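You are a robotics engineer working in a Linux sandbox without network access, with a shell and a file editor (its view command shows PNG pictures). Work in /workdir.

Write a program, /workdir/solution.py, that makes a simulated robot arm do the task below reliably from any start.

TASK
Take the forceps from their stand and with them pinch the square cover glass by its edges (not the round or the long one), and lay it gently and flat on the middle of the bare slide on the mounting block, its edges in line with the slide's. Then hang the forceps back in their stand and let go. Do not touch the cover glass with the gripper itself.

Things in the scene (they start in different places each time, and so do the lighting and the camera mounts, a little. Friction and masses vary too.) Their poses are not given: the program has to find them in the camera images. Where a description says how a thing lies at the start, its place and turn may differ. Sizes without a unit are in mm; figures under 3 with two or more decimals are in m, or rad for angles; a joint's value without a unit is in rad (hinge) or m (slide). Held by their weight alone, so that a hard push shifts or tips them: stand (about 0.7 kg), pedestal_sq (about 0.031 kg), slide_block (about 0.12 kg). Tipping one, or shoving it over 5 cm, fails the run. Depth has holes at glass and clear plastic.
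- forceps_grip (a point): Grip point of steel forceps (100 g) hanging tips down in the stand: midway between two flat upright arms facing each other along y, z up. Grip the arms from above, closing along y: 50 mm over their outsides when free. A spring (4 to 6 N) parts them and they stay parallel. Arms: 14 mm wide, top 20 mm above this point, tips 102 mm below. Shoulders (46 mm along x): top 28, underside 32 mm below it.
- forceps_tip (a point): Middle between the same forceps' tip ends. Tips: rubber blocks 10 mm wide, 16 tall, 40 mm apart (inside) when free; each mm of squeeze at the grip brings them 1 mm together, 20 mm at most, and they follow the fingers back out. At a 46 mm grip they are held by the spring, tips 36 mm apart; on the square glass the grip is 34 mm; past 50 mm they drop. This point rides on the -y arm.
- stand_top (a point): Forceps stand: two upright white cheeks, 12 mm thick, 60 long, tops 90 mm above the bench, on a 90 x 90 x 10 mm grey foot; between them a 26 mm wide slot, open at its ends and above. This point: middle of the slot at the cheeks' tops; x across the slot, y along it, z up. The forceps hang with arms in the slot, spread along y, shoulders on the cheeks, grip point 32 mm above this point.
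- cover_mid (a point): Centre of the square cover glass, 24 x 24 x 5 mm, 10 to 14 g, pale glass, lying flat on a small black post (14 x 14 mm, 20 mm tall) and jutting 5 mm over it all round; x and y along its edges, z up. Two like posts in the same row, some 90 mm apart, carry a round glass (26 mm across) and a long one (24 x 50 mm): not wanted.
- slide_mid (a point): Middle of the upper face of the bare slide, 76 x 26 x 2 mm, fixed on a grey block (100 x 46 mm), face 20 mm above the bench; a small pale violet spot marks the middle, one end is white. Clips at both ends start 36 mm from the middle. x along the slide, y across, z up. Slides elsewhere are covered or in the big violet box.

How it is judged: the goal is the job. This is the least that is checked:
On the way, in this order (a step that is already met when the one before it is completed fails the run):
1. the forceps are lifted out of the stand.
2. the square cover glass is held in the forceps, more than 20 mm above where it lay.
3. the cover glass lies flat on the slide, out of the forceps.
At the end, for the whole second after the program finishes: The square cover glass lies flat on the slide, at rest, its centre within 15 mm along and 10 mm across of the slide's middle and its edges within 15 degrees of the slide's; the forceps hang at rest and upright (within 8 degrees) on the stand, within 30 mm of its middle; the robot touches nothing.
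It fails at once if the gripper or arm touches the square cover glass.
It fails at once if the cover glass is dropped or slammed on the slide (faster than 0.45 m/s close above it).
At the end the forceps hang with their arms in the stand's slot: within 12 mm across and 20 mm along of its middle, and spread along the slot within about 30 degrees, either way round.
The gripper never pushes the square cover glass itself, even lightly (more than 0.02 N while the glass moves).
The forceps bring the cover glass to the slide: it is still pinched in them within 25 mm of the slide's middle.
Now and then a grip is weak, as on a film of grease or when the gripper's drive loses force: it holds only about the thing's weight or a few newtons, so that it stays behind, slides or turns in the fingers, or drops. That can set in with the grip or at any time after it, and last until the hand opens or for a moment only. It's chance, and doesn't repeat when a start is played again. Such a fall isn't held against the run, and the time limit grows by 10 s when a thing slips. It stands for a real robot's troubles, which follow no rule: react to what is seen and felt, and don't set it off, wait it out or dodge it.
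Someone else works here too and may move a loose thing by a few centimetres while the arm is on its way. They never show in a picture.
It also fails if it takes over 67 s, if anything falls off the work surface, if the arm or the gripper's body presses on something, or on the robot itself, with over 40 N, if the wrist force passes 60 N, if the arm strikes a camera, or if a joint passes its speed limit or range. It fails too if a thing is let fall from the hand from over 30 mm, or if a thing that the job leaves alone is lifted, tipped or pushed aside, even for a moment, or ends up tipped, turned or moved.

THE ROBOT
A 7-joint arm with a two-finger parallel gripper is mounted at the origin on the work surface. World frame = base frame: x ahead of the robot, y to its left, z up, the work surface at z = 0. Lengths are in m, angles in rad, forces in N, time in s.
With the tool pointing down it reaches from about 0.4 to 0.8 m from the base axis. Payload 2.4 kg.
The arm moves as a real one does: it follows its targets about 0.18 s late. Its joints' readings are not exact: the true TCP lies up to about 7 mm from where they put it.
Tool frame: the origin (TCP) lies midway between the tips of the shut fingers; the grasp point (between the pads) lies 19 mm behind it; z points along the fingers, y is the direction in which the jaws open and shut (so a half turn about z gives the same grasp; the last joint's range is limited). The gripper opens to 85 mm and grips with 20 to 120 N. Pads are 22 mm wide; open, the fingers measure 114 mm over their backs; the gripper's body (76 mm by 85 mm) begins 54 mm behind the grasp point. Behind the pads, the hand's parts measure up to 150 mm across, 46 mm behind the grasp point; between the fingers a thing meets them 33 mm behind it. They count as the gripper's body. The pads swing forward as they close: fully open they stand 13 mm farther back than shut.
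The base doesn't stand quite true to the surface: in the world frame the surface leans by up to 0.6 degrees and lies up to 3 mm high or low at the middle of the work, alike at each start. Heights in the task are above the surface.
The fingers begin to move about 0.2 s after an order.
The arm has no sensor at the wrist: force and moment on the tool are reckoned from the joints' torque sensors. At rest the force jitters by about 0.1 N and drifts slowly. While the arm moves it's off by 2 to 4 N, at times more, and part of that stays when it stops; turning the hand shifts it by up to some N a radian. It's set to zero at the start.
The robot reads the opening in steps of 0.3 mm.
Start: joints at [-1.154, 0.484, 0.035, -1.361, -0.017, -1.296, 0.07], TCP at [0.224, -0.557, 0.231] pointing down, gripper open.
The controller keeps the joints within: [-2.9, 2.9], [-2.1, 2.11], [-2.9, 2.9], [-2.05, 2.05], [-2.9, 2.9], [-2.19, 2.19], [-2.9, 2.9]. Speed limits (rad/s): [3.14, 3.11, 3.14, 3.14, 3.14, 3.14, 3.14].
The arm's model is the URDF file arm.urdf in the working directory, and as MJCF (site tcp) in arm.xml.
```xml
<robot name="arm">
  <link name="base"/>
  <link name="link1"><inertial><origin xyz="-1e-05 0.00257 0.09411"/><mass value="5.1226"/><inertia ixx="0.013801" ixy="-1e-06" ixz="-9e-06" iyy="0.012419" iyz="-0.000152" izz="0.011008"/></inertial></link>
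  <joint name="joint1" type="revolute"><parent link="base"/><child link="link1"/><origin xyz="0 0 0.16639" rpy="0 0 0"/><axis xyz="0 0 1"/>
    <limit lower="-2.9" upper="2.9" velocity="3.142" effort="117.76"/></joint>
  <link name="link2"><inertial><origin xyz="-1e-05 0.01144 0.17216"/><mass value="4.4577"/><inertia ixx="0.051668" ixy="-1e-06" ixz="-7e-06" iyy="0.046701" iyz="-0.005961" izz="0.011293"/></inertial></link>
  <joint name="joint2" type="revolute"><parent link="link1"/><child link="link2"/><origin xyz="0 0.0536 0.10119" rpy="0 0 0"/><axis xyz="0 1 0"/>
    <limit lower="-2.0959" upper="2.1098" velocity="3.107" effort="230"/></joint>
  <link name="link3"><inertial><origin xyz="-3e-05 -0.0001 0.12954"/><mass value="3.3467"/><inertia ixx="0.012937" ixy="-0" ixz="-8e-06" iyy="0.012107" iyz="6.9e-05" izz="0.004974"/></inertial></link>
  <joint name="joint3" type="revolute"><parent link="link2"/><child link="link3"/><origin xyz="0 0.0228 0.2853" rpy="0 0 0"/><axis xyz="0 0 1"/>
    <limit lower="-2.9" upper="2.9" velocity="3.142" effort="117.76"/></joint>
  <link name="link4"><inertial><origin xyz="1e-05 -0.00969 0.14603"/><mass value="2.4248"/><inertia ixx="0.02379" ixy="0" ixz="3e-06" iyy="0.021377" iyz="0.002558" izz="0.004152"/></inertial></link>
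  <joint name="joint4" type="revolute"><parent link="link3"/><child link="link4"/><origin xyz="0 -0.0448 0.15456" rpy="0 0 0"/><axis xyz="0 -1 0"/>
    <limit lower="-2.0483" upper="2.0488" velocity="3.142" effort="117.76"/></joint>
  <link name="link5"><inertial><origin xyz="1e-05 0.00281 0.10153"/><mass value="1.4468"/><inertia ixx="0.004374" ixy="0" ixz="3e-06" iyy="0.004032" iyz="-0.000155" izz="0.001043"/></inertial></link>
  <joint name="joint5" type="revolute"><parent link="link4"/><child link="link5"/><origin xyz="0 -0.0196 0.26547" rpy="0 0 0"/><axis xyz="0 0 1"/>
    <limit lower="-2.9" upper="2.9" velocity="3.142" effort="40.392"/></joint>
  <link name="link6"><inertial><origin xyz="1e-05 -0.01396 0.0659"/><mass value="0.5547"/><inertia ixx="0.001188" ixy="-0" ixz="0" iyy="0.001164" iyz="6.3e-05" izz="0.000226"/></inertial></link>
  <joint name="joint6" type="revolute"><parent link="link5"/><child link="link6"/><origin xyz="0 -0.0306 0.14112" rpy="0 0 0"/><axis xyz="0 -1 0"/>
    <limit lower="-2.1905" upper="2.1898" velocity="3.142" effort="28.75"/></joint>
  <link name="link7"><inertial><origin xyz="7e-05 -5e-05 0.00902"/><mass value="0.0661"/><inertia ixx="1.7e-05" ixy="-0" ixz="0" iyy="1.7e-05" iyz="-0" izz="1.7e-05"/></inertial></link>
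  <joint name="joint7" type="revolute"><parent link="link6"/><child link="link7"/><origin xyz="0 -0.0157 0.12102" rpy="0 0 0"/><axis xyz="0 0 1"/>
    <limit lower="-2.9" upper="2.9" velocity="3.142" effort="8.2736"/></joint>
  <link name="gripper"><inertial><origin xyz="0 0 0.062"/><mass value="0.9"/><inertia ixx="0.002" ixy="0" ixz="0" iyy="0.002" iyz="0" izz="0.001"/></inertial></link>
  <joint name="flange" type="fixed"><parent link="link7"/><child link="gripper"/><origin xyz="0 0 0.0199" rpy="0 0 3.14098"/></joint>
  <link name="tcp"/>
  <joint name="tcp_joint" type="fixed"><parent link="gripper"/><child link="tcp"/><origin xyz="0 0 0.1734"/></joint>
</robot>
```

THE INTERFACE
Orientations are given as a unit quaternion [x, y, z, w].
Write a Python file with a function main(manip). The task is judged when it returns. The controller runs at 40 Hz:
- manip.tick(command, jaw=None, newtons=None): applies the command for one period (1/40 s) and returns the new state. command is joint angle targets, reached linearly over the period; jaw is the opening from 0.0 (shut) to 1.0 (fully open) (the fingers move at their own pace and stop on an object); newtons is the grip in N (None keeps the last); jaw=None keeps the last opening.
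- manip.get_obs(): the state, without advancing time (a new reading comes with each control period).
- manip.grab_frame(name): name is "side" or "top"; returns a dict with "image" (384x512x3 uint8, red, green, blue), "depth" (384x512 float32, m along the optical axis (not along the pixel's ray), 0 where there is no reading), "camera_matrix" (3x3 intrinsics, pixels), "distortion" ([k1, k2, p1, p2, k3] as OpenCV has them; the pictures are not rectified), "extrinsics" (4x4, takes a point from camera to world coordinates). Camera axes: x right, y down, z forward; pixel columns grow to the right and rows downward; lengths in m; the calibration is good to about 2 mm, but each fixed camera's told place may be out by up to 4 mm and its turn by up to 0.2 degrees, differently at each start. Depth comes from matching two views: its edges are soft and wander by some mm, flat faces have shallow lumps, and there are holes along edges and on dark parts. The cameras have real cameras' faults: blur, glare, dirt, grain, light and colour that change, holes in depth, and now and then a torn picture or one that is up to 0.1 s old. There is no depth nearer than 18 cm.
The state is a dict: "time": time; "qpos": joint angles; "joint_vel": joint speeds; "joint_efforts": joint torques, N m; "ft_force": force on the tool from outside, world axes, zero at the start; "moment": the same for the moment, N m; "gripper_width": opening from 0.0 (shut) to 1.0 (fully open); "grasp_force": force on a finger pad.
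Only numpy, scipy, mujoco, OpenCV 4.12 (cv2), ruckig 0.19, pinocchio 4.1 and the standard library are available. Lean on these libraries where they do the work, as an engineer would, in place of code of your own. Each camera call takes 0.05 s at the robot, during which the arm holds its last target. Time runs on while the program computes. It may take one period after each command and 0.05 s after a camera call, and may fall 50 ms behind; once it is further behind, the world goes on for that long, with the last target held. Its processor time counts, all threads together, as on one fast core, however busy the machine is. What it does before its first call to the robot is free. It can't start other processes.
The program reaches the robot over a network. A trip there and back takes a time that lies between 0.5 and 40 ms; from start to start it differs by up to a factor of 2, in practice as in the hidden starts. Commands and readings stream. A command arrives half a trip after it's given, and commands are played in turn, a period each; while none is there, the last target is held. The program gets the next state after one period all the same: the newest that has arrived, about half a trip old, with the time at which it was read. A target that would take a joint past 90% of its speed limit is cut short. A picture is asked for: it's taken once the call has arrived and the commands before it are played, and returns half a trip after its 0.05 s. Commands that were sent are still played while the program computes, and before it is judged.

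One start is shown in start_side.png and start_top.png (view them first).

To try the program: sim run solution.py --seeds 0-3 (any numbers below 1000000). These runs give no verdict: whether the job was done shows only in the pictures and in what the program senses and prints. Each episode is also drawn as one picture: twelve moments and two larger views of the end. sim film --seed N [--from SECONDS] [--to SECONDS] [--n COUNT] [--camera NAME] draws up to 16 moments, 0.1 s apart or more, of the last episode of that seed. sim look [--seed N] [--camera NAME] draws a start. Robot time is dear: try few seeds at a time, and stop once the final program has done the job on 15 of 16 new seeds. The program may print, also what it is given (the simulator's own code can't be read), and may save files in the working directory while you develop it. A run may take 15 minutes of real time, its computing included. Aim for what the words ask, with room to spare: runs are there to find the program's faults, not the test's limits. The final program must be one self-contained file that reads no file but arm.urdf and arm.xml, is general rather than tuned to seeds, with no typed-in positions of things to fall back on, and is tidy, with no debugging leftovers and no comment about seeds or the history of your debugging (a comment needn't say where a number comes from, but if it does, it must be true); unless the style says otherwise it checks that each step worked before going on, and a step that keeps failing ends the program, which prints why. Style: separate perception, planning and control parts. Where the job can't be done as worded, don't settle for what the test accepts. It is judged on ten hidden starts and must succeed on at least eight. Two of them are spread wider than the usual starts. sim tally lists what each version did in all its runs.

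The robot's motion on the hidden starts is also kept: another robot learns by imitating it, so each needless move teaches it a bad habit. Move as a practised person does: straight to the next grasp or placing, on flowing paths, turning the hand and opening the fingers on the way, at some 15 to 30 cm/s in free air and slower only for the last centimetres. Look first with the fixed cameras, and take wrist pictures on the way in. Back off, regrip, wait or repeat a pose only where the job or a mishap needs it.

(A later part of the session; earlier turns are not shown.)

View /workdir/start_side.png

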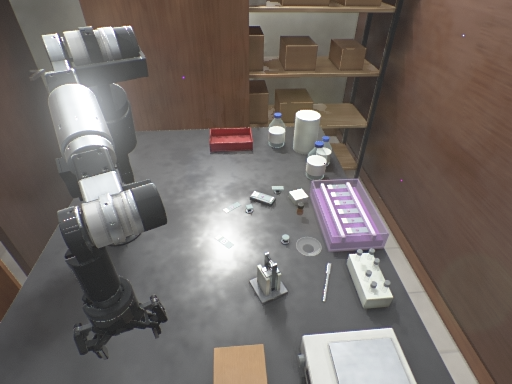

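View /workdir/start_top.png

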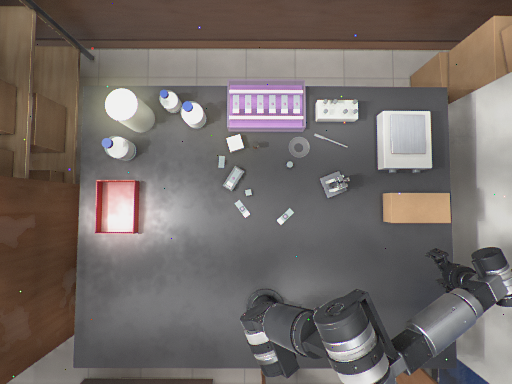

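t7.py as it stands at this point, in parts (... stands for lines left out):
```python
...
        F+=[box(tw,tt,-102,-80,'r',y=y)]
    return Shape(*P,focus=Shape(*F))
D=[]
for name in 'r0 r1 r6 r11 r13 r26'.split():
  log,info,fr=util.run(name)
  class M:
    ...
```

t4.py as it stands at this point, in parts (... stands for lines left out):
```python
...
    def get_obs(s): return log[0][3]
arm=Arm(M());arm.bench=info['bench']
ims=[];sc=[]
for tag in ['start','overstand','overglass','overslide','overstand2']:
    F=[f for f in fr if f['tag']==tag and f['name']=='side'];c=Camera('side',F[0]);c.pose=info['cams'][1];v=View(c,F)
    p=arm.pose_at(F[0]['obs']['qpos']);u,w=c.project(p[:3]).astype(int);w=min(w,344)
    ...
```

```bash
cd /workdir; cat > solution.py <<'E'
"""Lay the square cover glass on the bare slide with the forceps, then hang them back.

Perception fits simple solid models to the two fixed cameras' pictures. The cameras' and the
joints' errors are as large as the room between the tips and the glass, so before each descent
the side camera compares the hand with its goal in one picture. Heights are carried over from
the stand, where the tips hang level with the glass's underside and the slide's face; every
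setting down ends by touch.

All places are in the bench frame: the world frame, leaned and raised so that the surface is
z = 0. A pose is (x, y, z, yaw).
"""
from collections import deque

import cv2
import mujoco
import numpy as np
from scipy import ndimage
from scipy.spatial.transform import Rotation

cv2.setNumThreads(1)

MM = 1e-3
UP = np.array([0, 0, 1.0, 0])

POST_TOP = 20 * MM
SLIDE_FACE = 20 * MM
STAND_TOP = 90 * MM
GRIP_HEIGHT = 122 * MM      # of the forceps' grip point while they hang in the stand
FORCEPS_TOP = 142 * MM
FORCEPS_LENGTH = 102 * MM   # from the grip point to the tips' ends


class TaskError(Exception):
    """The job can't go on."""


def turn(yaw):
    c, s = np.cos(yaw), np.sin(yaw)
    return np.array([[c, -s, 0], [s, c, 0], [0, 0, 1]])


def nearest_turn(yaw, reference, period):
    """The angle equal to yaw, modulo period, that is closest to reference."""
    return reference + (yaw - reference + period / 2) % period - period / 2


def transform(matrix, points):
    return points @ matrix[:3, :3].T + matrix[:3, 3]


def shifted(pose, xy):
    return pose + (*xy, 0, 0)


def distance(a, b):
    """Between two poses or points, seen from above."""
    return np.hypot(a[0] - b[0], a[1] - b[1])


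# ==========================================================================================
# Perception: models of the things
# ==========================================================================================

class Shape:
    """Upright prisms (outline, bottom, top, material), in mm.

    If only a part of the shape is to be compared with pictures, focus is that part.
    """

    def __init__(self, *prisms, focus=None):
        self.focus = focus or self
        self.faces, vertices, normals, centres, shades = [], [], [], [], {}
        for outline, bottom, top, material in prisms:
            n, first = len(outline), len(vertices)
            vertices += [(x, y, z) for z in (top, bottom) for x, y in outline]
            faces = [(np.arange(n), (0, 0, 1), "top")]
            for i in range(n if top > bottom else 0):
                j = (i + 1) % n
                dx, dy = outline[j] - outline[i]
                faces.append((np.array([i, j, n + j, n + i]), (dy, -dx, 0), i if n == 4 else 0))
            for corners, normal, side in faces:
                key = material if material == "rubber" else (material, side)
                self.faces.append((first + corners, shades.setdefault(key, len(shades) + 1)))
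                normals.append(normal)
                centres.append((*outline.mean(0), bottom))
        self.vertices = np.array(vertices) * MM
        self.normals = np.array(normals, float)
        self.centres = np.array(centres) * MM
        self.anchors = self.vertices[[corners[0] for corners, _ in self.faces]]
        self.shades = len(shades) + 1

    def placed(self, pose):
        return self.vertices @ turn(pose[3]).T + pose[:3]

    def visible_faces(self, pose, eye):
        """The faces turned to a camera above, in the order in which to paint them."""
        eye = (eye - pose[:3]) @ turn(pose[3])
        facing = np.sum((eye - self.anchors) * self.normals, 1) > 0
        away = np.abs(self.centres - eye)
        order = np.lexsort((-away[:, 1], -away[:, 0], self.centres[:, 2]))
        return [self.faces[i] for i in order if facing[i]]


def box(size_x, size_y, bottom, top, material, x=0, y=0):
    outline = np.array([(-1, -1), (1, -1), (1, 1), (-1, 1)]) * (size_x / 2, size_y / 2) + (x, y)
    return outline, bottom, top, material


def disc(diameter, bottom, top, material):
    angles = np.arange(12) * np.pi / 6
    return np.c_[np.cos(angles), np.sin(angles)] * diameter * 0.512, bottom, top, material


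def tips_shape(gap, *held):
    """The forceps' lower ends as they show in pictures, about the middle between the tips."""
    prisms, focus = [], []
    for side in (-1, 1):
        y = side * (gap / 2 + 2.5)
        prisms += [box(8, 4, 0, 12, "rubber", y=y), box(8.5, 3, 12, 80, f"arm {side}", y=y + side)]
        focus.append(box(10, 5, 0, 20, "", y=y))
    return Shape(*prisms, *held, focus=Shape(*focus, *held))


STAND_PRISMS = [box(90, 90, 0, 10, "foot"),
                box(12, 60, 10, 90, "cheek", x=-19), box(12, 60, 10, 90, "cheek", x=19)]
FORCEPS_PRISMS = [box(46, 30, 90, 94, "shoulders")] + [
    box(width, 4, bottom, top, material, y=y) for y in (-23, 23)
    for width, bottom, top, material in ((9, 20, 32, "rubber"), (12, 32, 94, "arm"), (14, 94, 142, "handle"))]
EMPTY_STAND = Shape(*STAND_PRISMS)
LOADED_STAND = Shape(*STAND_PRISMS, *FORCEPS_PRISMS)
BLOCK = Shape(box(100, 46, 0, 18, "block"), box(76, 26, 20, 20, "slide"), disc(10, 20.1, 20.1, "spot"),
              box(18, 26, 20.1, 20.1, "near end", x=-29), box(18, 26, 20.1, 20.1, "far end", x=29),
              box(8, 30, 22, 22, "clip", x=-40), box(8, 30, 22, 22, "clip", x=40))
# A glass's pose is that of its underside. The halo takes up blooming and sharpening.
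GLASS_ON_POST = Shape(disc(30, -20, -17, "base"), box(14, 14, -17, 0, "post"), box(24, 24, 0, 5, "glass"))
LOOSE_GLASS = Shape(box(24, 24, 0, 5, "glass"))
SQUARE_FACE = Shape(box(30, 30, 3.9, 3.9, "halo"), box(24, 24, 4, 4, "glass"), focus=LOOSE_GLASS)
ROUND_FACE = Shape(disc(32, 3.9, 3.9, "halo"), disc(26, 4, 4, "glass"), focus=LOOSE_GLASS)
OPEN_TIPS = tips_shape(38)
LOADED_TIPS = tips_shape(23, box(24, 24, -1.5, 3.5, "glass"))
# The hand's round parts: (radius, lowest, highest) about the tool's axis, from the pads' middle.
HAND_CYLINDERS = np.array([(38, 110, 143), (25.7, 183, 250)]) * MM


# ==========================================================================================
# Perception: pictures, and fitting models to them
# ==========================================================================================

class Camera:
    def __init__(self, frame):
        self.matrix = np.array(frame["camera_matrix"], float)
        self.distortion = np.array(frame["distortion"], float)
        self.pose = np.array(frame["extrinsics"], float)
        rows, columns = frame["depth"].shape
        pixels = np.mgrid[:rows, :columns][::-1].reshape(2, -1).T.astype(np.float32)
        rays = cv2.undistortPoints(pixels[:, None], self.matrix, self.distortion)
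        self.rays = np.dstack([rays.reshape(rows, columns, 2), np.ones((rows, columns), np.float32)])

    @property
    def eye(self):
        return self.pose[:3, 3]

    def project(self, points):
        local = (points - self.eye) @ self.pose[:3, :3]
        x, y = local[..., 0] / local[..., 2], local[..., 1] / local[..., 2]
        k1, k2, p1, p2, k3 = self.distortion
        r2 = x * x + y * y
        radial = 1 + r2 * (k1 + r2 * (k2 + r2 * k3))
        u = x * radial + 2 * p1 * x * y + p2 * (r2 + 2 * x * x)
        v = y * radial + p1 * (r2 + 2 * y * y) + 2 * p2 * x * y
        return np.stack([u, v], -1) * self.matrix.diagonal()[:2] + self.matrix[:2, 2]

    def window(self, points, margin):
        """The rows and columns that cover the points."""
        pixels = self.project(points)
        low = np.maximum(pixels.min(0).astype(int) - margin, 0)
        high = np.minimum(pixels.max(0).astype(int) + margin + 2, self.rays.shape[1::-1])
        if (high - low < 3).any():
            raise TaskError("a thing is out of a camera's sight")
        return np.s_[low[1]:high[1], low[0]:high[0]]


class View:
    """One or more frames of a camera, merged against grain and torn pictures."""

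    def __init__(self, camera, frames):
        self.camera = camera
        greys = np.array([cv2.cvtColor(frame["image"], cv2.COLOR_RGB2GRAY) for frame in frames], np.float32)
        depths = np.array([frame["depth"] for frame in frames], np.float32)
        if len(frames) < 3:
            self.grey = greys.mean(0)
        else:
            self.grey = (greys.sum(0) - greys.max(0) - greys.min(0)) / (len(frames) - 2)
        readings = np.count_nonzero(depths, axis=0).astype(np.float32)
        self.holes = 1 - readings / len(frames)
        self.depth = np.where(self.holes < 0.6, depths.sum(0) / np.maximum(readings, 1), np.float32(np.nan))

    def points(self, window=np.s_[:, :]):
        """Each pixel's point; NaN at holes."""
        local = self.camera.rays[window] * self.depth[window][..., None]
        return transform(self.camera.pose.astype(np.float32), local)

    def points_around(self, centre, radius, lowest, highest):
        """The points in an upright cylinder, relative to centre."""
        corners = [(x, y, z) for x in (-radius, radius) for y in (-radius, radius) for z in (lowest, highest)]
        points = self.points(self.camera.window(centre + np.array(corners), 0)).reshape(-1, 3) - centre
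        return points[(np.hypot(*points[:, :2].T) < radius) & (points[:, 2] > lowest) & (points[:, 2] < highest)]

    def rectified(self, image, grid, height):
        """A per-pixel image resampled on the level plane at the given height."""
        pixels = self.camera.project(np.dstack([grid.xy, np.full(grid.shape, height)]))
        return cv2.remap(image, pixels.astype(np.float32), None, cv2.INTER_LINEAR)


class Grid:
    """Cells on the bench; the first index runs along x."""

    def __init__(self, low, high, step):
        self.step = step
        self.xy = np.dstack(np.meshgrid(np.arange(low[0], high[0], step),
                                        np.arange(low[1], high[1], step), indexing="ij"))
        self.shape = self.xy.shape[:2]

    def cells(self, xy):
        """Indices of the cells under the points; those outside go to the border."""
        cells = np.round((xy - self.xy[0, 0]) / self.step).astype(int)
        return tuple(np.clip(cells, 0, np.array(self.shape) - 1).T)

    def offsets(self, radius):
        n = int(np.ceil(radius / self.step))
        return np.mgrid[-n:n + 1, -n:n + 1] * self.step

    def distances(self, pose):
        return np.linalg.norm(self.xy - pose[:2], axis=2)


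WORK_AREA = Grid((0.28, -0.56), (0.86, 0.56), 4 * MM)


def contrast(image, inside, around):
    """Mean of the image under one mask minus its mean under another, at every place."""
    kernel = inside / inside.sum() - around / around.sum()
    return cv2.filter2D(image, -1, kernel.astype(np.float32), borderType=cv2.BORDER_REPLICATE)


class Patch:
    """Compares a shape with the pixels about it. Each face's shade is solved for, not assumed.

    The ground behind the shape is taken as smooth, or as what a backdrop view shows there.
    """

    OVERSAMPLE = 4

    def __init__(self, view, shape, poses, blur, margin, backdrop=None):
        self.camera, self.shape = view.camera, shape
        self.faces = shape.visible_faces(poses[0], self.camera.eye)
        window = self.camera.window(np.vstack([shape.focus.placed(pose) for pose in poses]), margin + 1)
        self.origin = np.array([window[1].start, window[0].start])
        self.rows, self.columns = view.grey[window].shape
        self.blur = np.hypot(blur, 0.4)
        focus_faces = shape.focus.visible_faces(poses[0], self.camera.eye)
        covered = np.any([self.paint(shape.focus, focus_faces, pose) for pose in poses], axis=0)
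        covered = cv2.resize(np.float32(covered), (self.columns, self.rows), interpolation=cv2.INTER_AREA)
        self.used = cv2.distanceTransform(np.uint8(covered < 0.3), cv2.DIST_L2, 3) <= margin

        def pixels(image):
            return (cv2.GaussianBlur(image[window], (0, 0), blur) if blur else image[window])[self.used]

        self.grey = pixels(view.grey)
        v, u = np.nonzero(self.used)
        ground = [np.ones(len(u)), u / self.columns - 0.5, v / self.rows - 0.5]
        if backdrop is not None:
            ground.append(pixels(backdrop.grey) / 100)
        self.ground = np.array(ground).T
        v, u = np.mgrid[:self.rows * self.OVERSAMPLE, :self.columns * self.OVERSAMPLE] // self.OVERSAMPLE
        self.bins = (v * self.columns + u) * shape.shades
        self.weights = np.ones(len(self.grey))

    def paint(self, shape, faces, pose):
        corners = (self.camera.project(shape.placed(pose)) - self.origin + 0.5) * self.OVERSAMPLE - 0.5
        corners = np.round(corners * 16).astype(np.int32)
        canvas = np.zeros((self.rows * self.OVERSAMPLE, self.columns * self.OVERSAMPLE), np.uint8)
        for indices, shade in faces:
            cv2.fillConvexPoly(canvas, corners[indices], shade, cv2.LINE_8, 4)
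        return canvas

    def design(self, pose):
        """Each shade's share of each pixel."""
        counts = np.bincount((self.bins + self.paint(self.shape, self.faces, pose)).ravel(),
                             minlength=self.rows * self.columns * self.shape.shades)
        shares = counts.reshape(self.rows, self.columns, -1).astype(np.float32) / self.OVERSAMPLE ** 2
        shares = cv2.GaussianBlur(shares, (0, 0), self.blur)[self.used]
        return np.hstack([shares[:, :1] * self.ground, shares[:, 1:]])

    def regress(self, design, values):
        weighted = design.T * self.weights
        return np.linalg.solve(weighted @ design + 1e-3 * np.eye(design.shape[1]), weighted @ values)

    def explain(self, design):
        """Fit the shades, discounting glints and clutter: (shades, residuals, their spread)."""
        for _ in range(2):
            shades = self.regress(design, self.grey)
            residuals = self.grey - design @ shades
            spread = max(1.5 * np.median(np.abs(residuals)), 2.0)
            self.weights = 1 / (1 + (residuals / (3 * spread)) ** 2)
        return shades, residuals, spread

    def normal_equations(self, pose, steps):
        design = self.design(pose)
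        shades, residuals, spread = self.explain(design)
        slopes = np.array([(self.design(pose + step) - self.design(pose - step)) @ shades / 2 for step in steps]).T
        slopes -= design @ self.regress(design, slopes)
        weighted = slopes.T * self.weights / spread ** 2
        return weighted @ slopes, weighted @ residuals

    def misfit(self, pose):
        """The share of the patch's contrast that the shape leaves unexplained."""
        self.weights[:] = 1
        without = self.grey - self.ground @ self.regress(self.ground, self.grey)
        return np.abs(self.explain(self.design(pose))[1]).mean() / max(np.abs(without).mean(), 1e-6)


def fit(views, shape, pose, blurs=(1.0, 0.0), turning=True, rounds=4, margin=3, backdrop=None):
    """Refine a pose's place, and its turn if asked, coarse to fine: (pose, misfit)."""
    pose = np.array(pose, float)
    radius = np.linalg.norm(shape.focus.vertices[:, :2], axis=1).max()
    for blur in blurs:
        patches = [Patch(view, shape, [pose], blur, margin + int(blur), backdrop) for view in views]
        steps = np.diag([1, 1, 0, 1.5 / radius])[[0, 1, 3] if turning else [0, 1]] * (1 + blur) * MM
        for _ in range(rounds):
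            matrix, vector = map(sum, zip(*(patch.normal_equations(pose, steps) for patch in patches)))
            move = np.clip(1.3 * np.linalg.solve(matrix + 0.1 * np.eye(len(steps)), vector), -2, 2)
            pose += move @ steps
            if np.abs(move).max() < 0.1:
                break
    return pose, np.mean([patch.misfit(pose) for patch in patches])


def best_fit(views, shape, pose, turns, **options):
    """Fit coarsely from several turns of a pose, then refine the best."""
    coarse = [fit(views, shape, pose + (0, 0, 0, np.radians(angle)), blurs=(1.0,), rounds=3, **options)
              for angle in turns]
    return fit(views, shape, min(coarse, key=lambda result: result[1])[0], **options)


# ==========================================================================================
# Perception: finding the things and the hand
# ==========================================================================================

def bench_plane(view):
    """The surface in a view: (slope along x, slope along y, height at the origin)."""
    points = view.points(np.s_[::2, ::2]).reshape(-1, 3)
    points = points[(np.abs(points - (0.52, 0, 0)) < (0.27, 0.45, 0.025)).all(1)].astype(float)
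    design = np.c_[points[:, :2], np.ones(len(points))]
    plane = np.array([0, 0, np.median(points[:, 2])])
    for tolerance in (8 * MM, 5 * MM, 4 * MM):
        near = np.abs(design @ plane - points[:, 2]) < tolerance
        plane = np.linalg.lstsq(design[near], points[near, 2], rcond=None)[0]
    return plane


def plane_frame(plane):
    matrix = np.eye(4)
    matrix[:3, :3] = Rotation.from_rotvec([plane[1], -plane[0], 0]).as_matrix()
    matrix[2, 3] = plane[2]
    return matrix


def level_cameras(views):
    """Put the cameras into the bench frame, each true to the surface; returns that frame."""
    planes = [bench_plane(view) for view in views]
    bench = plane_frame(np.mean(planes, 0))
    for view, plane in zip(views, planes):
        pose = np.linalg.inv(plane_frame(plane)) @ view.camera.pose
        pose[:2, 3] = transform(np.linalg.inv(bench), view.camera.eye)[:2]
        view.camera.pose = pose
    return bench


def height_map(top):
    """The highest depth point over each cell of the work area."""
    points = top.points().reshape(-1, 3)
    low, high = WORK_AREA.xy[0, 0], WORK_AREA.xy[-1, -1]
    points = points[((points[:, :2] > low) & (points[:, :2] < high)).all(1)]
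    heights = np.zeros(WORK_AREA.shape, np.float32)
    np.maximum.at(heights, WORK_AREA.cells(points[:, :2]), points[:, 2])
    return ndimage.maximum_filter(heights, 2)


def match_rectangle(image, grid, size, band, turns):
    """Where a rectangle's rim stands out most from its surroundings: (contrast, pose)."""
    dx, dy = grid.offsets(np.hypot(*size) / 2 + band)
    results = []
    for yaw in np.radians(turns):
        c, s = np.cos(yaw), np.sin(yaw)
        outside = np.maximum(np.abs(c * dx + s * dy) - size[0] / 2, np.abs(c * dy - s * dx) - size[1] / 2)
        score = contrast(image, (outside < 0) & (outside > -band), (outside > 0) & (outside < band))
        cell = np.unravel_index(score.argmax(), grid.shape)
        results.append((score[cell], np.array([*grid.xy[cell], 0, yaw])))
    return max(results, key=lambda result: result[0])


def guess_block(views):
    """In the depth the block is a rim of its size and height about the slide's hole."""
    raised = 0
    for view in views:
        heights = view.points()[..., 2]
        likely = np.where(np.isnan(heights), 0.4, np.abs(heights - 18 * MM) < 8 * MM)
        raised = raised + view.rectified(np.float32(likely), WORK_AREA, 18 * MM) / len(views)
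    score, pose = match_rectangle(raised, WORK_AREA, (104 * MM, 50 * MM), 13 * MM, range(-90, 90, 12))
    if score < 0.25:
        raise TaskError("the mounting block is not in sight")
    return pose


def find_stand(top, side, heights):
    """The stand is a tall, lone thing of its size; its square foot gives its turn."""
    radius = np.hypot(*WORK_AREA.offsets(66 * MM))
    tall = np.float32((heights > 60 * MM) & (heights < FORCEPS_TOP + 15 * MM))
    score = contrast(tall, radius < 28 * MM, (radius > 48 * MM) & (radius < 66 * MM))
    score *= ndimage.maximum_filter(heights, 15) > STAND_TOP + 10 * MM
    centre = WORK_AREA.xy[np.unravel_index(score.argmax(), score.shape)]
    if score.max() < 0.4:
        raise TaskError("the stand with the forceps is not in sight")
    near = Grid(centre - 80 * MM, centre + 80 * MM, 2 * MM)
    image = top.rectified(top.grey, near, 10 * MM)
    image = np.minimum(image, np.percentile(image, 80))
    _, pose = match_rectangle(image, near, (90 * MM, 90 * MM), 7 * MM, range(-45, 45, 5))
    return best_fit([top, side], LOADED_STAND, pose, (0, 90))[0]


def find_glass(top, side, block, levels):
    """Small holes in the depth are glass; of those, take the one that is square from above.

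    levels are the heights at which it may lie; the side view tells them apart.
    """
    radius = np.hypot(*WORK_AREA.offsets(24 * MM))
    holes = top.rectified(top.holes, WORK_AREA, np.mean(levels))
    score = contrast(holes, radius < 11 * MM, np.abs(radius - 20 * MM) < 4 * MM)
    score *= WORK_AREA.distances(block) > 36 * MM
    peaks = np.argwhere((score == ndimage.maximum_filter(score, 5)) & (score > 0.45))
    squares = []
    for cell in sorted(map(tuple, peaks), key=lambda cell: -score[cell])[:5]:
        start = np.array([*WORK_AREA.xy[cell], np.mean(levels), 0])
        pose, misfit = best_fit([top], SQUARE_FACE, start, (0, 30, 60), margin=2)
        _, misfit_round = fit([top], ROUND_FACE, pose, blurs=(0, 0), turning=False, margin=2)
        if misfit < min(misfit_round, 0.4):
            squares.append((2 * misfit - misfit_round - score[cell] / 2, pose))
    if not squares:
        raise TaskError("the square cover glass is not in sight")
    pose = min(squares, key=lambda square: square[0])[1]
    sight = np.r_[(pose[:3] - top.camera.eye) / (pose[2] - top.camera.eye[2]), 0]
    return max((pose + sight * (level - pose[2]) for level in levels),
               key=lambda pose: side.holes[side.camera.window(LOOSE_GLASS.placed(pose), -1)].mean())


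def glass_shape(pose):
    return GLASS_ON_POST if pose[2] > POST_TOP / 2 else LOOSE_GLASS


def find_shift(before, now, shape, pose, reach=60 * MM):
    """How far a thing has moved between two views, by its look and its relief; None if it stayed."""
    camera = now.camera
    corners = shape.placed(pose)
    inner = camera.window(corners, 2)
    outer = camera.window(np.vstack([corners + (x, y, 0) for x in (-reach, reach) for y in (-reach, reach)]), 2)
    top = corners[:, 2].max()

    def layers(view, window):
        relief = np.nan_to_num(np.clip(view.points(window)[..., 2], 0, top), nan=-10 * MM)
        grey = np.log(view.grey[window] + 10)
        return grey, cv2.GaussianBlur(relief.astype(np.float32), (0, 0), 0.8) * 100

    templates = layers(before, inner)

    def scores(view):
        return np.mean([cv2.matchTemplate(image, template, cv2.TM_CCOEFF_NORMED)
                        for image, template in zip(layers(view, outer), templates)], axis=0)

    score = scores(now)
    home = np.array([inner[0].start - outer[0].start, inner[1].start - outer[1].start])
    away = np.linalg.norm(np.indices(score.shape) - home[:, None, None], axis=0)
    lookalikes = ndimage.binary_dilation((scores(before) > 0.6) & (away > 6), iterations=2)
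    lookalikes &= ndimage.maximum_filter(scores(before) * (away > 6), 5) > score - 0.1
    elsewhere = np.where((away > 1.5) & ~lookalikes, score, -1)
    if elsewhere.max() < score[away <= 1.5].max() + 0.05:
        return None
    pixels = (np.unravel_index(elsewhere.argmax(), score.shape) - home)[::-1]
    centre = corners.mean(0)
    pixel = camera.project(centre) + pixels
    ray = camera.pose[:3, :3] @ camera.rays[int(pixel[1]), int(pixel[0])]
    seen = camera.eye + ray * (centre[2] - camera.eye[2]) / ray[2]
    per_metre = (camera.project(seen + MM * np.eye(3)[:2]) - camera.project(seen)).T / MM
    return seen[:2] + np.linalg.solve(per_metre, pixel - camera.project(seen)) - centre[:2]


def find_hand(side, pose, expected):
    """How far the tool's axis is seen from where the joints put it, by circles in the depth."""
    points = side.points_around(pose[:3], 55 * MM, HAND_CYLINDERS[0, 1], HAND_CYLINDERS[-1, 2])
    radii = sum(radius * ((points[:, 2] > low) & (points[:, 2] < high)) for radius, low, high in HAND_CYLINDERS)
    points, radii = points[radii > 0, :2], radii[radii > 0]
    toward = (side.camera.eye - pose[:3])[:2] / distance(side.camera.eye, pose)
    centre, trust = expected.copy(), 5
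    for tolerance in np.array([5, 4, 3, 2, 2, 2]) * MM:
        spokes = points - centre
        lengths = np.linalg.norm(spokes, axis=1)
        normals = spokes / lengths[:, None]
        weighted = normals.T * (normals @ toward > 0.3) / (1 + ((lengths - radii) / tolerance) ** 2) ** 2
        centre += np.linalg.solve(weighted @ normals + trust * np.eye(2),
                                  weighted @ (lengths - radii) + trust * (expected - centre))
    return centre


def find_tips(side, backdrop, shape, pose):
    """Search about the tips' expected pose, as far as a slip can take them: (pose, misfit).

    The height is taken as given, so tips that hang low seem nearer to the camera.
    """
    toward = (side.camera.eye - pose[:3])[:2] / distance(side.camera.eye, pose)
    across = np.array([-toward[1], toward[0]])
    places = [shifted(pose, (a * across + b * toward) * MM)
              for b in (0, -5, 5, 10, 15, 20, 26) for a in (0, -3, 3, -6, 6, -10, 10, -14, 14)]
    patch = Patch(side, shape, places, 0.5, 1, backdrop)
    start = min(places, key=lambda place: patch.misfit(place) * (1 + 5 * distance(place, pose)))
    return fit([side], shape, start, blurs=(0.5, 0), turning=False, margin=2, backdrop=backdrop)


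class Scene:
    """What the cameras know of the stand, the glass and the block."""

    def __init__(self, manip):
        self.manip = manip
        self.cameras = {}
        top, side = self.view("top", 4), self.view("side", 3)
        self.bench = level_cameras([top, side])

        guess = guess_block([top, side])
        from_top, from_side = (fit([view], BLOCK, guess, blurs=(1.5, 0.7, 0))[0] for view in (top, side))
        if distance(from_top, from_side) < 15 * MM:     # bring the cameras to agree
            top.camera.pose[:2, 3] += (from_side - from_top)[:2] / 2
            side.camera.pose[:2, 3] -= (from_side - from_top)[:2] / 2
            block = (from_top + from_side) / 2
        else:
            block = from_top

        self.heights = height_map(top)
        self.poses = {"block": block, "stand": find_stand(top, side, self.heights)}
        self.seen_in = dict.fromkeys(self.poses, side)
        self.backdrop = side
        self.heights[WORK_AREA.distances(self.poses["stand"]) < 55 * MM] = 0
        self.locate_glass(top, side, [POST_TOP])
        self.post = self.poses["glass"].copy()

    def view(self, name, count):
        frames = [self.manip.grab_frame(name) for _ in range(count)]
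        if name not in self.cameras:
            self.cameras[name] = Camera(frames[0])
        return View(self.cameras[name], frames)

    def locate_glass(self, top, side, levels):
        pose = find_glass(top, side, self.poses["block"], levels)
        from_side, misfit = fit([side], glass_shape(pose), pose, blurs=(0.5, 0), turning=False)
        if misfit < 0.6 and distance(from_side, pose) < 4 * MM:
            pose = (pose + from_side) / 2
        self.poses["glass"], self.seen_in["glass"] = pose, side

    def search_glass(self):
        """Find a glass that has been lost, on its post or on the bench."""
        top, self.backdrop = self.view("top", 4), self.view("side", 3)
        self.locate_glass(top, self.backdrop, [0, POST_TOP])

    def has_moved(self, name, shape, side):
        """Check that a thing is still in its place; if it isn't, find it anew."""
        shift = find_shift(self.seen_in[name], side, shape, self.poses[name])
        if shift is None:
            return False
        pose = shifted(self.poses[name], shift)
        side = self.view("side", 3)
        if name == "glass":
            refined, _ = fit([side], shape, pose, blurs=(0.5, 0), turning=False)
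        else:
            refined, _ = best_fit([side], shape, pose, (-12, 0, 12))
        if distance(refined, pose) < 8 * MM:
            pose = refined
        print(f"The {name} has been moved by {distance(pose, self.poses[name]) / MM:.0f} mm.")
        self.poses[name], self.seen_in[name] = pose, side
        return True

    def forceps_in_stand(self, side):
        """Whether the forceps' arms rise from the stand. The hand must be clear above them."""
        return len(side.points_around(self.poses["stand"][:3], 36 * MM, STAND_TOP + 12 * MM, FORCEPS_TOP)) >= 6

    def obstacles(self, stand_height):
        """The height to clear over each cell of the work area, allowing for the tips' spread."""
        heights = ndimage.maximum_filter(np.minimum(self.heights, 160 * MM), 17)
        return np.maximum(heights, stand_height * (WORK_AREA.distances(self.poses["stand"]) < 68 * MM))


# ==========================================================================================
# Planning: paths of the point between the pads, one pose per control period
# ==========================================================================================

PERIOD = 1 / 40
CRUISE = 0.28
ACCELERATION = 0.8
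TURN_RATE = 1.3
INNER_REACH = 0.43
CLEARANCE = 14 * MM


def rounded(corners, cuts):
    """Evenly spaced points on a polyline; each inner corner is cut (before, after) by a curve."""
    points = [corners[0]]
    t = np.linspace(0, 1, 24)[:, None]
    for i, cut in enumerate(cuts, 1):
        ends = []
        for j, length in zip((i - 1, i + 1), cut):
            leg = corners[j] - corners[i]
            share = 1 if j in (0, len(corners) - 1) else 0.5
            ends.append(corners[i] + leg * min(share, length / max(np.linalg.norm(leg), 1e-9)))
        points.extend((1 - t) ** 2 * ends[0] + 2 * t * (1 - t) * corners[i] + t ** 2 * ends[1])
    points = np.array([*points, corners[-1]])
    along = np.r_[0, np.cumsum(np.linalg.norm(np.diff(points, axis=0), axis=1))]
    even = np.linspace(0, along[-1], int(along[-1] / MM) + 20)
    return np.array([np.interp(even, along, column) for column in points.T]).T


def with_yaws(points, first, last):
    """Turn the hand while it travels across, not while it rises or sinks."""
    across = np.r_[0, np.cumsum(np.linalg.norm(np.diff(points[:, :2], axis=0), axis=1) + 1e-8)]
    across /= across[-1]
    return np.c_[points, first + (last - first) * across * across * (3 - 2 * across)]


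def timed(poses, slow_zone=0.0, slow_speed=CRUISE):
    """Sample a path in time, slowing for bends, for turning and for the last stretch."""
    steps = np.diff(poses, axis=0)
    lengths = np.maximum(np.linalg.norm(steps[:, :3], axis=1), 1e-7)
    left = np.cumsum(lengths[::-1])[::-1] - lengths / 2
    bend = np.linalg.norm(np.gradient(steps[:, :3] / lengths[:, None], axis=0), axis=1) / lengths
    ramp = 2 * ACCELERATION * (lengths.sum() - left)
    squared = np.minimum.reduce([np.where(left < slow_zone, slow_speed, CRUISE) ** 2,
                                 1.5 * ACCELERATION / (bend + 1e-6),
                                 (TURN_RATE * lengths / (np.abs(steps[:, 3]) + 1e-9)) ** 2,
                                 ramp, 2 * ACCELERATION * left])
    squared = np.minimum.accumulate(squared - ramp) + ramp
    squared = np.minimum.accumulate((squared + ramp)[::-1])[::-1] - ramp
    times = np.r_[0, np.cumsum(lengths / np.sqrt(np.maximum(squared, 1e-14)))]
    ticks = np.arange(-1, times[-1] / PERIOD + 2) * PERIOD
    samples = np.array([np.interp(ticks, times, column) for column in poses.T]).T
    return np.vstack([ndimage.uniform_filter1d(samples, 5, axis=0, mode="nearest"), poses[-1]])


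def straight(start, goal):
    return timed(np.linspace(start, goal, 40))


def dive(start, goal, **pace):
    """Descend to the goal, taking up a small sideways error in the first third."""
    corners = np.array([start[:3], (*goal[:2], (2 * start[2] + goal[2]) / 3), goal[:3]])
    return timed(with_yaws(rounded(corners, [(10 * MM, 8 * MM)]), start[3], goal[3]), **pace)


def arch(start, goal, floor, rise, sink):
    """Rise, travel and sink onto the goal in one sweep that keeps over the floor map."""
    heights = np.array([start[2] + rise, goal[2] + sink])
    for _ in range(10):
        corners = np.array([start[:3], (*start[:2], heights[0]), (*goal[:2], heights[1]), goal[:3]])
        points = rounded(corners, [(25 * MM, 50 * MM), (50 * MM, 25 * MM)])
        gone = np.linalg.norm(points[:, :2] - start[:2], axis=1)
        to_go = np.linalg.norm(points[:, :2] - goal[:2], axis=1)
        share = gone / np.maximum(gone + to_go, 1e-9)
        reach = np.linalg.norm(points[:, :2], axis=1)
        bulge = max(0, min(INNER_REACH, reach[0], reach[-1]) - reach.min())
        points[:, :2] *= (1 + 4 * share * (1 - share) * bulge / reach)[:, None]
        lack = (floor[WORK_AREA.cells(points[:, :2])] - points[:, 2]) * (np.minimum(gone, to_go) > 2 * MM)
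        worst = lack.argmax()
        if lack[worst] <= 0:
            break
        blame = np.array([1 - share[worst], share[worst]])
        heights += (lack[worst] + MM) * blame / (blame @ blame)
    return timed(with_yaws(points, start[3], goal[3]))


def pinch_yaw(glass, hand_yaw, things):
    """Of the two ways to pinch the glass, the nearer, unless that crowds one of the things.

    things are (pose, how far each tip must keep from it).
    """
    def cost(yaw):
        tips = glass[:2] + np.outer([-1, 1], turn(yaw)[:2, 1]) * 22 * MM
        crowding = sum(max(0, room - distance(tip, pose)) for tip in tips for pose, room in things)
        return abs(yaw) + 0.3 * abs(yaw - hand_yaw) + crowding / (5 * MM)

    first = nearest_turn(glass[3], 0, np.pi / 2)
    return min((first, first - np.copysign(np.pi / 2, first)), key=cost)


# ==========================================================================================
# Control
# ==========================================================================================

JAW_SPAN = 85 * MM
PAD_SETBACK = 21.6 * MM     # from the TCP to the pads' middle when they hold the forceps
GRIP_FORCE = 20
CREEP = 8 * MM


class Mishap(Exception):
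    """Something went wrong that can be put right."""


class Blocked(Mishap):
    pass


class Arm:
    """Moves the point between the pads, the tool pointing down, and works the fingers."""

    def __init__(self, manip):
        self.manip = manip
        self.model = mujoco.MjModel.from_xml_path("arm.xml")
        self.data = mujoco.MjData(self.model)
        self.site = self.model.site("tcp").id
        self.bench = np.eye(4)
        self.state = manip.get_obs()
        self.history = deque([self.state], maxlen=8)
        self.joints = np.array(self.state["qpos"], float)
        self.opening = JAW_SPAN
        self.watch = None   # called every period; raises if the load is lost

    def forward(self, joints):
        self.data.qpos[:] = joints
        mujoco.mj_kinematics(self.model, self.data)
        return self.data.site_xpos[self.site], self.data.site_xmat[self.site].reshape(3, 3)

    def pose_at(self, joints):
        tcp, axes = self.forward(joints)
        point = (tcp - PAD_SETBACK * axes[:, 2] - self.bench[:3, 3]) @ self.bench[:3, :3]
        return np.array([*point, np.arctan2(axes[1, 0], axes[0, 0])])

    def solve(self, pose):
        """Joints for a pose near the present target; the third joint stays as it is."""
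        axes = self.bench[:3, :3] @ turn(pose[3]) @ np.diag([1, -1, -1])
        tcp = transform(self.bench, pose[:3]) + PAD_SETBACK * axes[:, 2]
        joints = self.joints.copy()
        jacobian = np.zeros((7, 7))
        jacobian[6, 2] = 1
        for _ in range(3):
            now, now_axes = self.forward(joints)
            mujoco.mj_comPos(self.model, self.data)
            mujoco.mj_jacSite(self.model, self.data, jacobian[:3], jacobian[3:6], self.site)
            error = np.r_[tcp - now, np.cross(now_axes.T, axes.T).sum(0) / 2, 0]
            joints += np.linalg.solve(jacobian.T @ jacobian + 1e-6 * np.eye(7), jacobian.T @ error)
        if (np.abs(joints) > np.abs(self.model.jnt_range).min(1) - 0.003).any():
            raise TaskError("a place is out of the arm's reach")
        return joints

    @property
    def target(self):
        return self.pose_at(self.joints)

    @property
    def pose(self):
        return self.pose_at(self.manip.get_obs()["qpos"])

    @property
    def width(self):
        return self.state["gripper_width"] * JAW_SPAN

    @property
    def squeeze(self):
        """The pad force, proof against a moment's dip."""
        return max(state["grasp_force"] for state in list(self.history)[-4:])

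    @property
    def push(self):
        """The latest rise of the upward force; the reading drifts too much to use its level."""
        forces = [state["ft_force"][2] for state in self.history]
        return forces[-1] - np.mean(forces[:3])

    def step(self, pose=None):
        if pose is not None:
            self.joints = self.solve(pose)
        self.state = self.manip.tick(self.joints, jaw=self.opening / JAW_SPAN, newtons=GRIP_FORCE)
        self.history.append(self.state)
        if self.watch:
            self.watch()

    def follow(self, path, guard=np.inf):
        for pose in path:
            self.step(pose)
            if self.push > guard:
                raise Blocked("the hand met something on its way down")

    def wait(self, seconds):
        for _ in range(round(seconds / PERIOD)):
            self.step()

    def settle(self, tolerance):
        for _ in range(20):
            if np.linalg.norm((self.pose - self.target)[:3]) < tolerance:
                break
            self.step()

    def touch_down(self, lowest):
        """Creep down until something bears the load; returns whether anything did."""
        pose = self.target
        while pose[2] > lowest:
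            pose[2] -= CREEP * PERIOD
            self.step(pose)
            if self.push > 2.0 and self.pose[2] - pose[2] < 2.5 * MM:
                pose[2] = self.pose[2]
                self.step(pose)
                return True
        return False

    def move_fingers(self, opening, seconds=0.0):
        """Take the fingers to an opening, no faster than in the given time, until they rest."""
        for self.opening in np.linspace(self.width, opening, round(seconds / PERIOD) + 2)[1:]:
            self.step()
        self.wait(0.25 if seconds == 0 else 0.15)
        for _ in range(30):
            before = self.width
            self.step()
            if abs(self.width - before) < 0.2 * MM:
                break


# ==========================================================================================
# The job
# ==========================================================================================

OPEN_WIDTH = 70 * MM
HOLD_WIDTH = 48 * MM        # the spring holds the forceps, their tips 38 mm apart
PINCH_WIDTH = 27 * MM
EMPTY_WIDTH = 30.2 * MM     # with nothing between the tips the fingers close further than this
PINCH_SWING = 2.4 * MM      # how much lower the tips come as the pads swing forward to pinch
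PINCH_HEIGHT = 1.6 * MM     # of the tips' ends over the glass's underside, so that it lands first
STAND_HOVER = 58 * MM
TIP_HOVER = 42 * MM
SLIP = 7 * MM
TRIES = 4


class ForcepsLost(Mishap):
    pass


class ForcepsSlipped(Mishap):
    pass


class GlassLost(Mishap):
    pass


class Job:
    def __init__(self, manip):
        self.arm = Arm(manip)
        self.scene = Scene(manip)
        self.arm.bench = self.scene.bench
        self.hand_error = np.zeros(2)   # where the hand is seen, less where the joints put it
        self.tip_error = np.zeros(3)    # where the tips are, less where they should be, in the hand
        self.grip = None                # the stand's pose and the hand's when the forceps were taken
        self.laid = False

    def run(self):
        for _ in range(TRIES + 1):
            try:
                if self.grip is None:
                    self.take_forceps()
                if not self.laid:
                    self.pinch_glass()
                    self.lay_glass()
                self.hang_forceps()
                return
            except Mishap as mishap:
                print(f"Mishap: {mishap}.")
                self.recover(mishap)
                if self.laid and self.grip is None:
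                    return
        raise TaskError("too many mishaps")

    # ---- checks and shared moves

    def watch_forceps(self):
        if self.arm.squeeze < 1.0:
            raise ForcepsLost("the forceps are no longer between the fingers")

    def watch_glass(self):
        self.watch_forceps()
        if self.arm.width < EMPTY_WIDTH:
            raise GlassLost("the cover glass is not between the tips")

    def hand_over(self, place, height, yaw):
        """The hand's pose that puts the tips over a place."""
        x, y, z = np.r_[place[:2] - self.hand_error, height + FORCEPS_LENGTH] - turn(yaw) @ self.tip_error
        return np.array([x, y, z, yaw])

    def travel(self, goal, rise, sink=25 * MM):
        if self.grip is None:
            floor = self.scene.obstacles(FORCEPS_TOP) + 15 * MM
        else:
            floor = self.scene.obstacles(STAND_TOP) + FORCEPS_LENGTH - self.tip_error[2]
        self.arm.follow(arch(self.arm.target, goal, floor + CLEARANCE, rise, sink))

    def approach(self, name, shape, hover, rise, tolerance, frames=1):
        """Go to hover() over a thing, following it if it has been moved: (side view, hand's pose)."""
        self.travel(hover(), rise)
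        for _ in range(TRIES):
            self.arm.settle(tolerance)
            side = self.scene.view("side", frames)
            pose = self.arm.pose
            self.hand_error = find_hand(side, pose, self.hand_error)
            if not self.scene.has_moved(name, shape, side):
                return side, pose
            self.travel(hover(), 0, 0)
        raise TaskError(f"the {name} does not stay in one place")

    def sight_tips(self, side, pose, shape, reach):
        """The tips' error in the hand as the side camera sees it, or None if it can't make them out.

        The fingers centre the forceps, so an error along the line of sight is put down to height.
        """
        axis = shifted(pose, self.hand_error) - reach * UP
        seen, misfit = find_tips(side, self.scene.backdrop, shape, axis)
        if misfit > 0.65:
            return None
        sight = axis[:3] - side.camera.eye
        sideways, along = np.linalg.solve(np.c_[turn(pose[3])[:2, 0], sight[:2]], (seen - axis)[:2])
        return np.array([sideways, 0, -along * sight[2]]), along * sight[:2]

    # ---- steps

    def take_forceps(self):
        arm, scene = self.arm, self.scene

        def hover():
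            stand = scene.poses["stand"]
            yaw = nearest_turn(stand[3], 0, np.pi)
            return np.array([*(stand[:2] - self.hand_error), GRIP_HEIGHT + STAND_HOVER, yaw])

        arm.opening = OPEN_WIDTH
        self.tip_error[:] = 0
        side, _ = self.approach("stand", LOADED_STAND, hover, 0, 10 * MM)
        if not (scene.forceps_in_stand(side) or scene.forceps_in_stand(scene.view("side", 3))):
            raise TaskError("the forceps are not in their stand")
        grip = hover() - STAND_HOVER * UP
        arm.follow(dive(arm.target, grip, slow_zone=8 * MM, slow_speed=0.06), guard=15)
        arm.move_fingers(HOLD_WIDTH, 0.2)
        self.grip = scene.poses["stand"], grip
        arm.watch = self.watch_forceps

    def pinch_glass(self):
        arm, scene = self.arm, self.scene
        things = [(scene.poses["stand"], 55 * MM)]
        if scene.poses["glass"][2] < POST_TOP / 2:
            things.append((scene.post, 25 * MM))
        yaw = pinch_yaw(scene.poses["glass"], arm.target[3], things)

        def hover():
            return self.hand_over(scene.poses["glass"], POST_TOP + TIP_HOVER, yaw)

        side, pose = self.approach("glass", glass_shape(scene.poses["glass"]), hover, 25 * MM, 1.5 * MM, frames=2)
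        glass = scene.poses["glass"]
        sighting = self.sight_tips(side, pose, OPEN_TIPS, FORCEPS_LENGTH)
        if sighting is not None:
            error, doubt = sighting
            if error[2] < -SLIP or abs(error[0]) > 1.5 * SLIP:
                self.tip_error = error
                raise ForcepsSlipped("the forceps have slipped in the fingers")
            self.tip_error[0] = error[0]
            self.hand_error += doubt / 2    # the wrist and the tips are equally good witnesses

        goal = self.hand_over(glass, glass[2] + PINCH_HEIGHT + PINCH_SWING, yaw)
        arm.follow(dive(arm.target, goal, slow_zone=8 * MM, slow_speed=0.04), guard=7)
        arm.move_fingers(PINCH_WIDTH, 0.35)
        arm.watch = self.watch_glass

    def lay_glass(self):
        arm, scene = self.arm, self.scene
        level = SLIDE_FACE + PINCH_HEIGHT + PINCH_SWING
        hand_yaw = arm.target[3]

        def hover():
            block = scene.poses["block"]
            yaw = nearest_turn(block[3], 0.6 * hand_yaw, np.pi / 2)
            return self.hand_over(block, level + TIP_HOVER, yaw)

        side, pose = self.approach("block", BLOCK, hover, TIP_HOVER + 20 * MM, 4 * MM)
        sighting = self.sight_tips(side, pose, LOADED_TIPS, FORCEPS_LENGTH + PINCH_SWING)
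        margin = 2.5 * MM
        if sighting is not None and np.linalg.norm(sighting[0] - self.tip_error) > SLIP:
            self.tip_error = np.minimum(sighting[0], (np.inf, 0, 0))
            margin = SLIP
        goal = hover() - TIP_HOVER * UP
        arm.follow(dive(arm.target, goal + margin * UP, slow_zone=6 * MM, slow_speed=0.035), guard=10)
        if not arm.touch_down(goal[2] + self.tip_error[2] - 5 * MM):
            raise Blocked("the slide was not felt under the glass")
        arm.watch = self.watch_forceps
        arm.move_fingers(HOLD_WIDTH - 2 * MM)
        self.laid = True

    def hang_forceps(self):
        arm, scene = self.arm, self.scene
        lift = STAND_TOP + CLEARANCE - (GRIP_HEIGHT - FORCEPS_LENGTH)
        slipped = np.linalg.norm(self.tip_error) > SLIP

        def hover():
            (taken_from, grip), stand = self.grip, scene.poses["stand"]
            pose = grip + stand - taken_from + lift * UP
            if slipped:
                pose[:3] -= turn(pose[3]) @ (self.tip_error * (0.7, 0, 1))
            return pose

        self.approach("stand", EMPTY_STAND, hover, 25 * MM, 10 * MM)
        goal = hover() - lift * UP
        arm.follow(dive(arm.target, goal + 2 * MM * UP, slow_zone=8 * MM, slow_speed=0.04), guard=12)
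        if not arm.touch_down(GRIP_HEIGHT - 6 * MM):
            raise Blocked("the stand was not felt under the forceps")
        self.let_go()

    def let_go(self):
        """Open the hand, raise it clear, and see that the forceps hang in the stand."""
        arm = self.arm
        arm.watch, self.grip = None, None
        arm.move_fingers(OPEN_WIDTH)
        self.rise_to(GRIP_HEIGHT + STAND_HOVER)
        arm.settle(5 * MM)
        if not self.scene.forceps_in_stand(self.scene.view("side", 3)):
            raise TaskError("the forceps have fallen and are not in their stand")

    def rise_to(self, height):
        start = self.arm.target
        if start[2] < height - MM:
            self.arm.follow(straight(start, np.array([*start[:2], height, start[3]])))

    def recover(self, mishap):
        raise TaskError(str(mishap))


def main(manip):
    try:
        Job(manip).run()
    except TaskError as error:
        print(f"Stopped: {error}.")
    else:
        print("Done: the cover glass was set down on the slide and the forceps hang in their stand.")
E
cat > t8.py <<'E'
import sys,time,util;import solution as S;from solution import *
np.set_printoptions(precision=1,suppress=True,linewidth=200)
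class Play:
    def __init__(s,fr): s.fr={n:[f for f in fr if f['name']==n] for n in('top','side')};s.i={'top':0,'side':0}
    def grab_frame(s,n): f=s.fr[n][s.i[n]%len(s.fr[n])];s.i[n]+=1;return f
    def get_obs(s): return {'qpos':np.zeros(7)}
def fmt(p): return np.r_[p[:3]*1000,np.degrees(p[3])]
if __name__=='__main__':
  of=S.fit;L=[]
  def spy(v,sh,*a,**k):
    r=of(v,sh,*a,**k)
    if sh is ROUND_FACE: L.append('%.2f/%.2f'%(spy.last,r[1]))
    spy.last=r[1];return r
  S.fit=spy
  for s in util.SEEDS:
    L.clear();t=time.process_time();sc=Scene(Play(util.load(s)));print(s,*[fmt(p) for p in sc.poses.values()],'%.2f'%(time.process_time()-t),*L,len(sc.backdrop.points_around(sc.poses['stand'][:3],.036,.102,.142)))
  S.fit=of
  for name in 'r0 r1 r6 r11 r13 r26'.split():
    log,info,fr=util.run(name);sc=Scene(Play([f for f in fr if f['tag']=='start']));arm=Arm(Play(fr));arm.bench=sc.bench;he=np.zeros(2);print(name)
    for tag,n,sh,T in (('overstand','stand',LOADED_STAND,None),('overglass','glass',GLASS_ON_POST,OPEN_TIPS),('overslide','block',BLOCK,LOADED_TIPS),('overstand2','stand',EMPTY_STAND,None),('end','stand',LOADED_STAND,None)):
        F=[f for f in fr if f['tag']==tag and f['name']=='side'];sc.manip=Play(F);p=arm.pose_at(F[0]['obs']['qpos']);t=time.process_time()
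        v=sc.view('side',2 if n=='glass' else 1);he=find_hand(v,p,he);mv=sc.has_moved(n,sh,v);o=[]
        if T:
            if T is OPEN_TIPS:T=tips_shape(36)
            ax=shifted(p,he)-(.102+(.0017 if n=='block' else 0))*UP
            q,m=find_tips(v,sc.backdrop,T,ax);o=['%.3f'%(time.process_time()-t),(q-ax)[:2]*1e3,'%.2f'%m]
            for d in((0,0,.01,0),(0,0,.018,0),(.01,0,0,0)):
                q2,m=find_tips(v,sc.backdrop,T,ax+d);u=v.camera.project(q2[:3])-v.camera.project(q[:3]);o+=['|',u,'%.2f'%m]
        print('  %-10s'%tag,he*1e3,mv,fmt(sc.poses[n]) if mv else '',len(v.points_around(sc.poses['stand'][:3],.036,.102,.142)),*o)
E
OPENBLAS_NUM_THREADS=1 python3 t8.py
```

```text
0 [ 479.4 -118.     0.    15.2] [426.  304.6   0.  -24.1] [595.4 -59.4  20.   -6.4] 1.30 0.19/0.11 0.10/0.23 0.48/0.60 0.50/0.55 0.37/0.41 23
1 [437.4 369.6   0.   -7.9] [ 493.4 -194.2    0.    22.6] [628.6 130.4  20.   89.6] 1.71 0.24/0.15 0.18/0.26 0.26/0.33 0.50/0.54 0.31/0.37 72
2 [ 414.4 -176.3    0.   -31. ] [496.4 163.6   0.  -20.7] [674.8 171.7  20.   21.8] 1.55 0.22/0.16 0.15/0.24 0.48/0.53 0.35/0.40 0.40/0.46 40
4 [ 526.9 -183.5    0.   -22.7] [608.9 142.9   0.  -20.9] [ 562.7 -120.4   20.    39.4] 1.41 0.19/0.12 0.14/0.24 0.40/0.41 0.47/0.49 0.36/0.42 44
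6 [ 546.9 -255.1    0.   -12. ] [450.9 299.8   0.   -6.1] [417.5 145.2  20.   -5.7] 1.11 0.22/0.13 0.14/0.26 0.27/0.37 0.29/0.35 0.29/0.40 30
9 [480.8 287.4   0.   28. ] [ 555.9 -261.8    0.    12.3] [652.5  57.   20.    2.3] 1.15 0.25/0.20 0.18/0.26 0.50/0.55 0.52/0.55 0.34/0.47 93
11 [ 427.4 -251.1    0.   -25.4] [460.2 292.    0.  -23.7] [479.8 -18.5  20.   11. ] 1.15 0.20/0.16 0.15/0.24 0.44/0.51 0.38/0.44 0.47/0.55 35
13 [515.4 230.1   0.  -34.7] [569.9 -98.7   0.  -12.8] [529.7 118.8  20.   78.6] 1.35 0.24/0.13 0.13/0.23 0.39/0.47 0.40/0.45 0.45/0.47 51
16 [573.  246.5   0.   23.7] [ 496.5 -406.4    0.    -8.5] [616.8 -50.8  20.   10.2] 1.11 0.30/0.16 0.15/0.26 0.55/0.56 0.55/0.58 0.51/0.38 101
18 [386.4 186.    0.    5.6] [ 488.4 -307.2    0.   -21.1] [535.8  59.7  20.    2.9] 1.75 0.22/0.22 0.18/0.27 0.43/0.51 0.50/0.57 0.30/0.42 84
21 [ 545.1 -243.1    0.   -27.1] [571.7 144.2   0.  -20. ] [651.3  59.5  20.   62.1] 1.48 0.22/0.14 0.13/0.22 0.53/0.54 0.29/0.36 0.53/0.55 45
26 [ 562.4 -124.9    0.   -23. ] [445.2 280.8   0.   10.4] [583.9 101.8  20.   20.7] 1.73 0.24/0.14 0.14/0.23 0.84/0.89 0.32/0.40 0.37/0.48 40
27 [631.1 117.2   0.  -20.6] [ 662.1 -192.7    0.    -8.8] [455.   -8.3  20.    4.3] 1.57 0.18/0.13 0.22/0.30 0.38/0.40 0.48/0.57 0.47/0.48 77
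31 [437.3 187.3   0.  -22.1] [ 639.1 -227.2    0.    -0.8] [ 528.  -149.1   20.    78.9] 1.76 0.17/0.12 0.15/0.24 0.51/0.57 0.30/0.40 0.35/0.46 73
r0
  overstand  [ 2.8 -1.7] False  32
  overglass  [ 1.7 -4.3] False  0 0.094 [-3.8 -0.3] 0.19 | [ 0.1 -0.1] 0.18 | [ 0.  -0.1] 0.20 | [ 0. -0.] 0.18
  overslide  [ 2.6 -3. ] False  0 0.093 [-4.1 -1.2] 0.23 | [ 0.  -0.1] 0.23 | [-0.  -0.1] 0.23 | [-0.  -0.1] 0.23
  overstand2 [3.3 0.1] False  15
  end        [ 3.4 -0.8] False  35
r1
  overstand  [ 1.5 -1.3] False  77
  overglass  [ 1.5 -1.3] False  0 0.124 [-0.5  3. ] 0.25 | [-0.  0.] 0.25 | [0.  0.1] 0.25 | [-0.2  3.3] 0.22
  overslide  [ 2.  -0.1] False  0 0.110 [0.3 4.6] 0.19 | [-0.  0.] 0.20 | [0. 0.] 0.21 | [-0. -0.] 0.20
  overstand2 [ 1.2 -1. ] False  32
  end        [ 1.7 -1.5] False  70
r6
  overstand  [1.6 0.8] False  28
  overglass  [1.6 1. ] False  0 0.091 [-3.3  1.5] 0.21 | [-0. -0.] 0.23 | [-0. -0.] 0.22 | [ 0. -0.] 0.21
  overslide  [-0.2 -2. ] False  0 0.145 [-4.8  0.5] 0.35 | [ 0. -0.] 0.35 | [0. 0.] 0.35 | [-0. -0.] 0.35
  overstand2 [ 1.7 -0.4] False  5
  end        [4.8 0.4] False  31
r11
  overstand  [ 0.5 -1.3] False  33
  overglass  [-0.4 -2.2] False  0 0.102 [-2.1 -2.4] 0.16 | [-0.1 -0.1] 0.18 | [-0.3 -4.6] 0.50 | [ 0.  -0.1] 0.15
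  overslide  [-1.6 -3.6] False  0 0.114 [-1.9  1.4] 0.44 | [ 0. -0.] 0.45 | [ 0.1 -0.1] 0.46 | [ 0. -0.] 0.44
  overstand2 [-0.9 -3.1] False  5
  end        [ 0.9 -1.8] False  31
r13
  overstand  [ 0.5 -2. ] False  39
  overglass  [ 1.9 -1.2] False  0 0.114 [0.8 1.1] 0.56 | [-0.   0.3] 0.56 | [-0.2  0.2] 0.55 | [0.  0.2] 0.56
The block has been moved by 32 mm.
  overslide  [ 1.7 -1.7] True [498.  203.    0.  -34.7] 0 0.230 [1.9 6.6] 0.28 | [0.  0.1] 0.27 | [-0.   0.1] 0.28 | [-0. -0.] 0.28
  overstand2 [ 0.6 -1.5] False  17
  end        [ 1.2 -1.1] False  44
r26
  overstand  [-0.3  1.1] False  37
  overglass  [ 0.7 -1. ] False  0 0.100 [ -8.2 -14.5] 0.12 | [ 0.1 -0.1] 0.12 | [ 0.1 -1.7] 0.25 | [0. 0.] 0.13
  overslide  [-0.6 -2.3] False  0 0.107 [-4.5 -6.2] 0.15 | [ 0.  -0.3] 0.16 | [ 0.  -2.2] 0.21 | [ 0.  -0.2] 0.16
  overstand2 [ 1.5 -0.2] False  20
  end        [0.8 0.3] False  45
```

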